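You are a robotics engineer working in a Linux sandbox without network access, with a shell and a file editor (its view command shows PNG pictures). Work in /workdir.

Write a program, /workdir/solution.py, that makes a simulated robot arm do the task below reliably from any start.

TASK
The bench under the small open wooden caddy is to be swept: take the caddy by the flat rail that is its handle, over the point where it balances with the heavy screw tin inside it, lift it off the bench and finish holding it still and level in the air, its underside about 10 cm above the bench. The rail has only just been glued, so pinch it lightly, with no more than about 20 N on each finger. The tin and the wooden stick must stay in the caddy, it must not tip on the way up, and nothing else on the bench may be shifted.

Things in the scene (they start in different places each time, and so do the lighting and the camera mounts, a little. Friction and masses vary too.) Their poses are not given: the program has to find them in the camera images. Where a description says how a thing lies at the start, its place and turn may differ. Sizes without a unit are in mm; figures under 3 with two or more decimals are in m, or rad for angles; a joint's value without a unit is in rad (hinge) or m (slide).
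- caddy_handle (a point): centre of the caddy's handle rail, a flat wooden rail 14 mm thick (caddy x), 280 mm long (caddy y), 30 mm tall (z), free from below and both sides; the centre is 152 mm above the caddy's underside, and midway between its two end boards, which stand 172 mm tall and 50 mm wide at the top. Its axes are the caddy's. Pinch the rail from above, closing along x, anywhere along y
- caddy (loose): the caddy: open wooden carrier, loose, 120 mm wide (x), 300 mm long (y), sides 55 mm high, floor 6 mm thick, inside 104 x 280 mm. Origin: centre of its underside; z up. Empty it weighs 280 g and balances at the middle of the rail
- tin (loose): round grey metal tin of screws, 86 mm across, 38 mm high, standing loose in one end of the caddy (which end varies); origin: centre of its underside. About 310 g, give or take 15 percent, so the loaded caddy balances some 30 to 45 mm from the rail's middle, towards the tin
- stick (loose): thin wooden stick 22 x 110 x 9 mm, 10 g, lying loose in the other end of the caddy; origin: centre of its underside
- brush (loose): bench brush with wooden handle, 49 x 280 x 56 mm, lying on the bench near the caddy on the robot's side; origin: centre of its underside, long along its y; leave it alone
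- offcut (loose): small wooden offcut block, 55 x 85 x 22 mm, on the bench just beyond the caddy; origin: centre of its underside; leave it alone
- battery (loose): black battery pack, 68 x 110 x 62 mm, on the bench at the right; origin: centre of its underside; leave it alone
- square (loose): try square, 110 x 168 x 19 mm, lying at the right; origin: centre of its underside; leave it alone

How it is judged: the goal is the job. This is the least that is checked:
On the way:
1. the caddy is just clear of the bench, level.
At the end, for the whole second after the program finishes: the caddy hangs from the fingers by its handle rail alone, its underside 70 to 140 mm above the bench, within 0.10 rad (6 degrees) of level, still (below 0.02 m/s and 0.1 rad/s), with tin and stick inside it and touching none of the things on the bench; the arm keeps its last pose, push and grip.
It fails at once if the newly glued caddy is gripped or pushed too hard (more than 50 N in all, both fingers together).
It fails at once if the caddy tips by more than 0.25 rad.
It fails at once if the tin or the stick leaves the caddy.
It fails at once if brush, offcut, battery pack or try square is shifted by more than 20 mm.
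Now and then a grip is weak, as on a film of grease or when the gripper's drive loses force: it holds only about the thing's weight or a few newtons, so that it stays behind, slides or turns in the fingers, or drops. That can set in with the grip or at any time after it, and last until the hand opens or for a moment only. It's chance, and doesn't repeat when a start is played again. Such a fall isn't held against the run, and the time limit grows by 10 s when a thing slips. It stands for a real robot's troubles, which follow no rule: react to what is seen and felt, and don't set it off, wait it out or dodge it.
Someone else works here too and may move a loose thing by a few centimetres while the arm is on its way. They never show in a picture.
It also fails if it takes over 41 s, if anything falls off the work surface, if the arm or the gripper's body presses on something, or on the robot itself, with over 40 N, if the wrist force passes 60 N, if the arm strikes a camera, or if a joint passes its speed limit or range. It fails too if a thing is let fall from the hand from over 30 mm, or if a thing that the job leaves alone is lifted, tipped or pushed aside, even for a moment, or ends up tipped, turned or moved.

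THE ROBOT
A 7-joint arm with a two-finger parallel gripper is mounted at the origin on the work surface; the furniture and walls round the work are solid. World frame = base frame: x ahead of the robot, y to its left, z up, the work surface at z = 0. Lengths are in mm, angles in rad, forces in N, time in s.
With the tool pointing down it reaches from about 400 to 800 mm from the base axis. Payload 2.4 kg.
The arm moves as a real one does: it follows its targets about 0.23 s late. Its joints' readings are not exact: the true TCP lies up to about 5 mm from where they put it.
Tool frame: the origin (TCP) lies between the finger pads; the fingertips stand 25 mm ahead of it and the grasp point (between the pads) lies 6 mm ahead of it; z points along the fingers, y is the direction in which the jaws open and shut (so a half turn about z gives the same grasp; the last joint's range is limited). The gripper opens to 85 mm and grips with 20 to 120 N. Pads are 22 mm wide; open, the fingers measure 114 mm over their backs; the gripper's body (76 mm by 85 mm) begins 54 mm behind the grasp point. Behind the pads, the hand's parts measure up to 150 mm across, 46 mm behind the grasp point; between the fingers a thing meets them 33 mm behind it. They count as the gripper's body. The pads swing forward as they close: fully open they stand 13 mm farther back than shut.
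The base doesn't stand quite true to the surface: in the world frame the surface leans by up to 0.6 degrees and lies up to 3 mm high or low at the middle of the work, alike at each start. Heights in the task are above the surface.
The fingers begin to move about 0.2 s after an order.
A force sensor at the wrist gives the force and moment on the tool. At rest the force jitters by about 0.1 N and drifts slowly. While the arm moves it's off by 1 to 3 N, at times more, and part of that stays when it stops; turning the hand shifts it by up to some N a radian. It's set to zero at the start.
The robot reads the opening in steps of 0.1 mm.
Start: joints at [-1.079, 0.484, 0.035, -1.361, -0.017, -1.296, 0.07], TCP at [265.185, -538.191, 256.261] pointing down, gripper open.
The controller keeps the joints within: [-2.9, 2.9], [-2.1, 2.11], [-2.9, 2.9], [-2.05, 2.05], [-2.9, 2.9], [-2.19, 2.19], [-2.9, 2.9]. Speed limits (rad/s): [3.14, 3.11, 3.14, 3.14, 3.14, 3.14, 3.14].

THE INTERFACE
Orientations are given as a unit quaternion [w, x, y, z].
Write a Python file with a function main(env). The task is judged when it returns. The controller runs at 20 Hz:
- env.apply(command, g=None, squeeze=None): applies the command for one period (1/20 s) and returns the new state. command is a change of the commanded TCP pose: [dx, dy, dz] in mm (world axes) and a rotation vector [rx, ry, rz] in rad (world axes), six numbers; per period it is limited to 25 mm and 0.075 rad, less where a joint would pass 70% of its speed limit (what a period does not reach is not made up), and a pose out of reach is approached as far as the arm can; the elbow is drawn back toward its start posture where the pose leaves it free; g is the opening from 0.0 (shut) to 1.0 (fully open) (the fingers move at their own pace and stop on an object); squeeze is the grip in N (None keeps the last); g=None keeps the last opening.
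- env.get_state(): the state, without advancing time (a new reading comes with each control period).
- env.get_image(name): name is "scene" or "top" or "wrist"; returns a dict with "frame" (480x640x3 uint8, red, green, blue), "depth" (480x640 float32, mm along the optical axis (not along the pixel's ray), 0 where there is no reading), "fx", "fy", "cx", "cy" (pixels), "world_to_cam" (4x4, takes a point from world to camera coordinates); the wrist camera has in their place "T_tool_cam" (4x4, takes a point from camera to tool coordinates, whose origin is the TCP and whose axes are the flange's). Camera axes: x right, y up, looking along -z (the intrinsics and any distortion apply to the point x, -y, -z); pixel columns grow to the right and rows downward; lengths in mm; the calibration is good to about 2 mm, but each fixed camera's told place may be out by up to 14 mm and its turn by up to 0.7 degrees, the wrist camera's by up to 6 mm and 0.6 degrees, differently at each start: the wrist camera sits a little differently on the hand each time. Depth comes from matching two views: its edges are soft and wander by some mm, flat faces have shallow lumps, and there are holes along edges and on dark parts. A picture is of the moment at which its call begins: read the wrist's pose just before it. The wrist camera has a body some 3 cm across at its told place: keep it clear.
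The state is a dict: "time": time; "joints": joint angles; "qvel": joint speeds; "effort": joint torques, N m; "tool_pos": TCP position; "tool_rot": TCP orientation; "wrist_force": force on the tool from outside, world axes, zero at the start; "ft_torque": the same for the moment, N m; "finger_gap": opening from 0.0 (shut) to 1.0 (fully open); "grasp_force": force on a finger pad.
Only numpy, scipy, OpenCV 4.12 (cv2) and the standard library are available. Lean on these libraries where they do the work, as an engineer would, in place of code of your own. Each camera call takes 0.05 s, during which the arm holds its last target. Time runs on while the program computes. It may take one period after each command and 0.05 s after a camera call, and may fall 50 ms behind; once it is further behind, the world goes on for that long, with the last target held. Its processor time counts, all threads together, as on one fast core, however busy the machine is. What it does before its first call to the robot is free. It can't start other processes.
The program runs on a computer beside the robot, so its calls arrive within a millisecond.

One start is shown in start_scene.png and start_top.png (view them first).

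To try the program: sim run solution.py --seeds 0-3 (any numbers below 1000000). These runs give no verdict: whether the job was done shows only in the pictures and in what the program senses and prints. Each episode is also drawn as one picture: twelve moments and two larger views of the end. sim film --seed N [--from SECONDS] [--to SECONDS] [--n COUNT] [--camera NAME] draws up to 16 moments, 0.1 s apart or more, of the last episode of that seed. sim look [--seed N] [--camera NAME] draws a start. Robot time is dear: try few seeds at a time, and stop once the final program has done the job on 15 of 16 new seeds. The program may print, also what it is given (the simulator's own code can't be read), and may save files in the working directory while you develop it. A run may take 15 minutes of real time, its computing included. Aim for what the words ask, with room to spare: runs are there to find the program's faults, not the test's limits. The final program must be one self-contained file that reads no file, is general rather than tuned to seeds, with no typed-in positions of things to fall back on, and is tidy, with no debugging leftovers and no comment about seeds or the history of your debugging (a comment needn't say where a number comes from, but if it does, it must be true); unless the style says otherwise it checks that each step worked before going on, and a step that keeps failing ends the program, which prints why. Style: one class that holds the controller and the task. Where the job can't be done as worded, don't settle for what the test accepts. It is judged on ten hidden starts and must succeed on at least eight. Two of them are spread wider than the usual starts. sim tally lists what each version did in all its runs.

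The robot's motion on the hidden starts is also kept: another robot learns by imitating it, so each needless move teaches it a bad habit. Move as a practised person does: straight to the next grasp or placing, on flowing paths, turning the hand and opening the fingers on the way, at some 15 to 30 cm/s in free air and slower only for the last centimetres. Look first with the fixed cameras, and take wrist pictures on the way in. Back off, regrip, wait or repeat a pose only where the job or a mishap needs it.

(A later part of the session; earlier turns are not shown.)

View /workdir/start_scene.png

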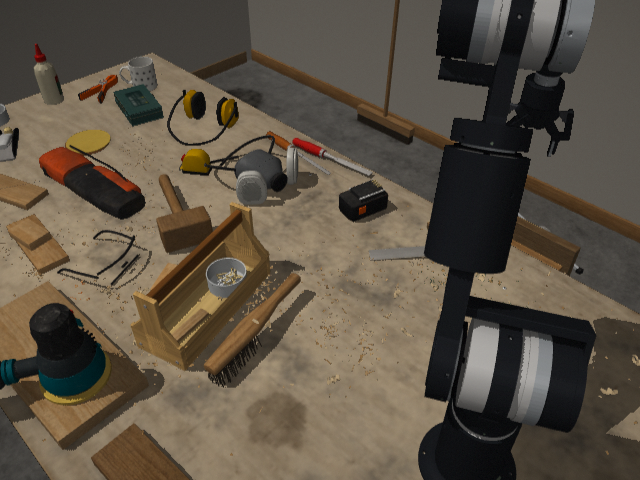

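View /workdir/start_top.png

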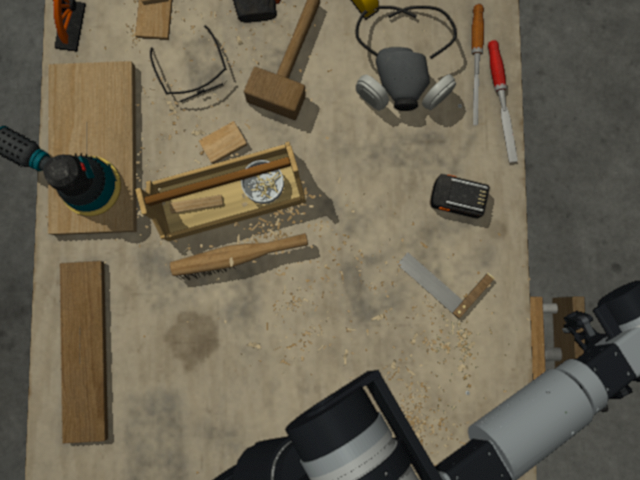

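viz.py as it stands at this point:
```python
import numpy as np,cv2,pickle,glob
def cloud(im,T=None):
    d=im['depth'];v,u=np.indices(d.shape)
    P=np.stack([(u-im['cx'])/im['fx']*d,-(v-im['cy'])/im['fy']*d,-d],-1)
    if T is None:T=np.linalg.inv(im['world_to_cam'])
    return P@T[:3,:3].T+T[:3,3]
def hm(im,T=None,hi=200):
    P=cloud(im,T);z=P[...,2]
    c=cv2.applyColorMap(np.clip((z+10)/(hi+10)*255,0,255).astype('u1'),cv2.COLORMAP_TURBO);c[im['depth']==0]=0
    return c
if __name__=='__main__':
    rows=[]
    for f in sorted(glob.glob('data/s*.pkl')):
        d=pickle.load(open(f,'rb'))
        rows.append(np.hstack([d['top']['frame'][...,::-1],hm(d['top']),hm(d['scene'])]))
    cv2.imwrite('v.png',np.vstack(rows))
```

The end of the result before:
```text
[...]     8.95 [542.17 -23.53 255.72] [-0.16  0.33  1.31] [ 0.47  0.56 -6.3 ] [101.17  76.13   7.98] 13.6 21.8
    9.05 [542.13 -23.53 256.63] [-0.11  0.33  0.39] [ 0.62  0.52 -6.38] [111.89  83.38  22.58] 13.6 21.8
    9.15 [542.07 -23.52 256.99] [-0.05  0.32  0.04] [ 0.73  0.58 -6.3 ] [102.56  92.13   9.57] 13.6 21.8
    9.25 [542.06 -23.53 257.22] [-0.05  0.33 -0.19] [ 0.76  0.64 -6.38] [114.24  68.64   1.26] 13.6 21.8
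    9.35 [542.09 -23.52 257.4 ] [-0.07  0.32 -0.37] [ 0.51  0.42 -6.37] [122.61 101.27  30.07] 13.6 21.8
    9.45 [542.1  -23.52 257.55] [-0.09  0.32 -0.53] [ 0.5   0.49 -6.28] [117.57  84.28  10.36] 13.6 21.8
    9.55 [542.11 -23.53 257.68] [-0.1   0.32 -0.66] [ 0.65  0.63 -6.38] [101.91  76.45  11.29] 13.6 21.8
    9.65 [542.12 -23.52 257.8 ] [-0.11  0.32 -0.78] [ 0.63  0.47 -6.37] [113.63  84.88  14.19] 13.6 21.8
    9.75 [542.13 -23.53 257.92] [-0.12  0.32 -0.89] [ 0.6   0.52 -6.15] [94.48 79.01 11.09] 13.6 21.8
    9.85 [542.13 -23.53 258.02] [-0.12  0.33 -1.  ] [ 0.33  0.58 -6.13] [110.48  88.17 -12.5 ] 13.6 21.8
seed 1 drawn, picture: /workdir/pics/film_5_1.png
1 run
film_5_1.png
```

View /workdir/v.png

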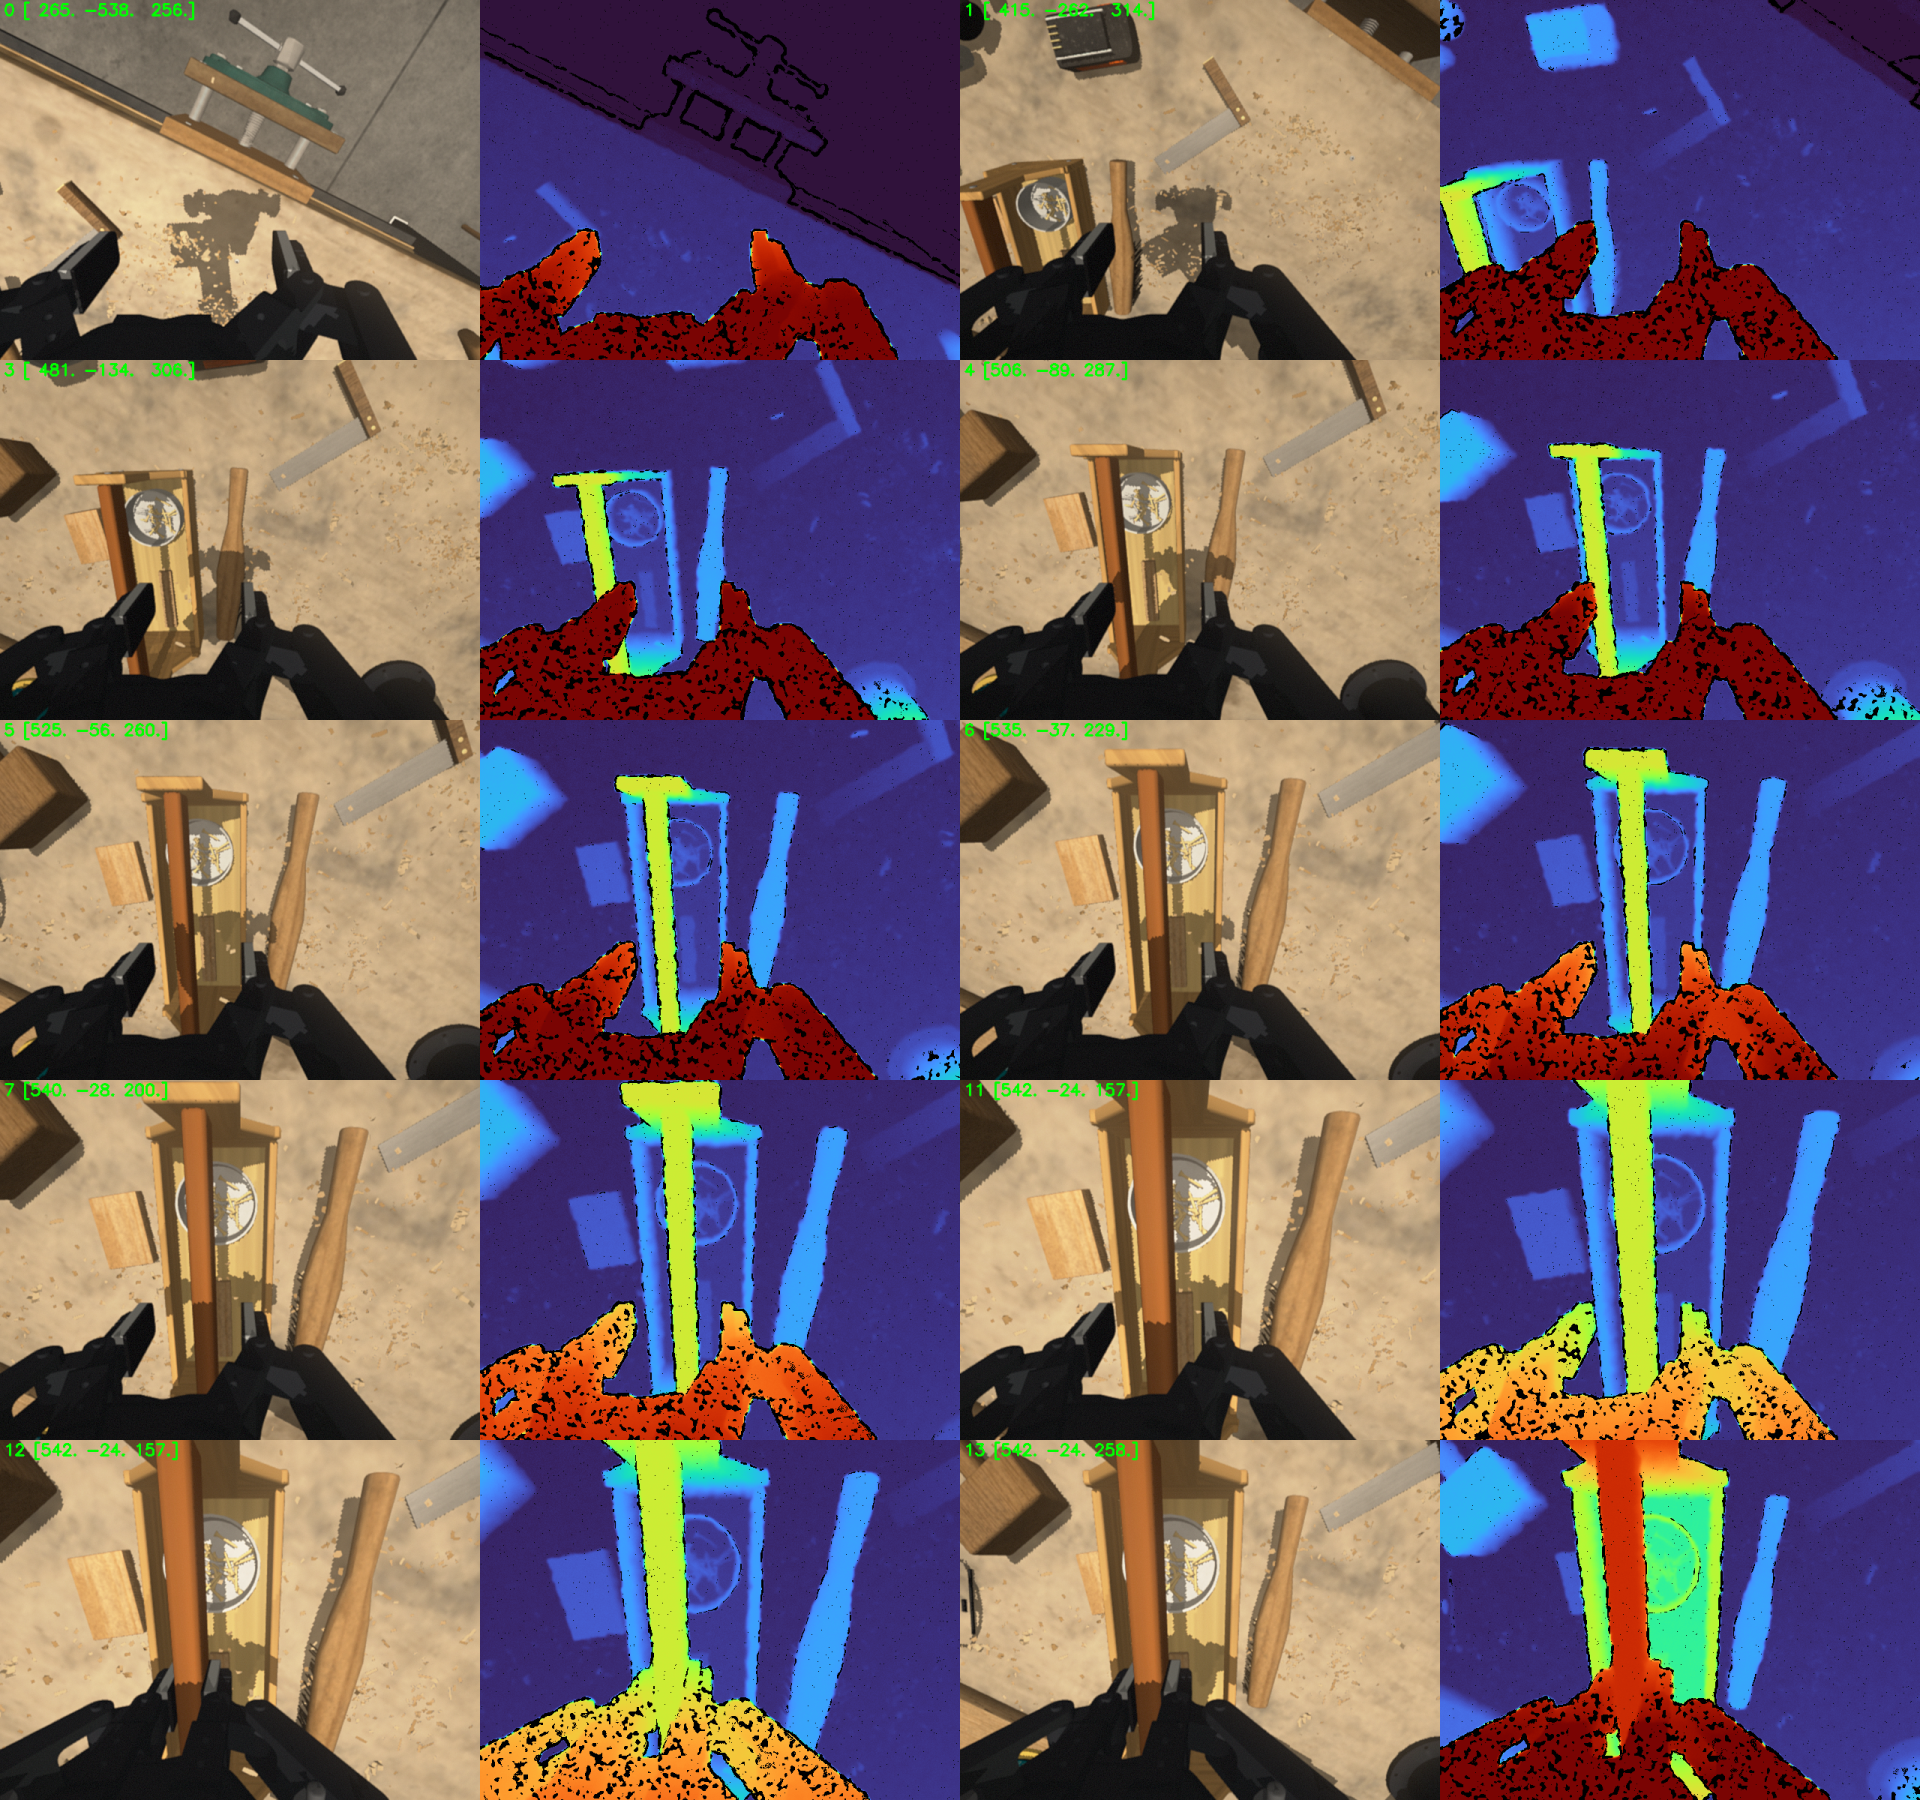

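```bash
cd /workdir; cat > v3.py <<'E'
from viz import *
from scipy.spatial.transform import Rotation as Ro
d=pickle.load(open(sorted(glob.glob('data/p*'))[-1],'rb'))
def scat(a,b,c,ra,rb,k):
    I=np.full((int((rb[1]-rb[0])*k),int((ra[1]-ra[0])*k),3),255,'u1')
    for g in range(-300,300,10):
        col=(0,0,255) if g==0 else (225,225,225)
        cv2.line(I,(int((g-ra[0])*k),0),(int((g-ra[0])*k),2000),col);cv2.line(I,(0,int((g-rb[0])*k)),(2000,int((g-rb[0])*k)),col)
    u=((a-ra[0])*k).astype(int);v=((b-rb[0])*k).astype(int);m=(u>=0)&(v>=0)&(u<I.shape[1])&(v<I.shape[0])
    I[v[m],u[m]]=c[m];return I
rows=[]
for i in (0,6,11,13):
    s,im=d['ims'][i];P=cloud(im,im['T_tool_cam']);ok=im['depth']>0
    P=P[ok];c=im['frame'][ok][:,::-1]
    m=(abs(P[:,0])<40);m2=(abs(P[:,1])<45)&(P[:,2]<110)
    rows.append(np.hstack([scat(P[m,1],P[m,2],c[m],(-70,70),(-30,90),4),scat(P[m2,0],P[m2,2],c[m2],(-90,130),(-30,90),4),scat(P[m2,1],P[m2,0],c[m2],(-60,60),(-60,60),4)]))
cv2.imwrite('v.png',np.vstack(rows))
cv2.imwrite('w.png',np.vstack([cv2.resize(d['ims'][i][1]['frame'][260:420,80:480,::-1],None,fx=3,fy=3) for i in (0,6,13)]))
E
python3 v3.py
```

View /workdir/v.png

View /workdir/w.png

View /workdir/pics/film_5_1.png

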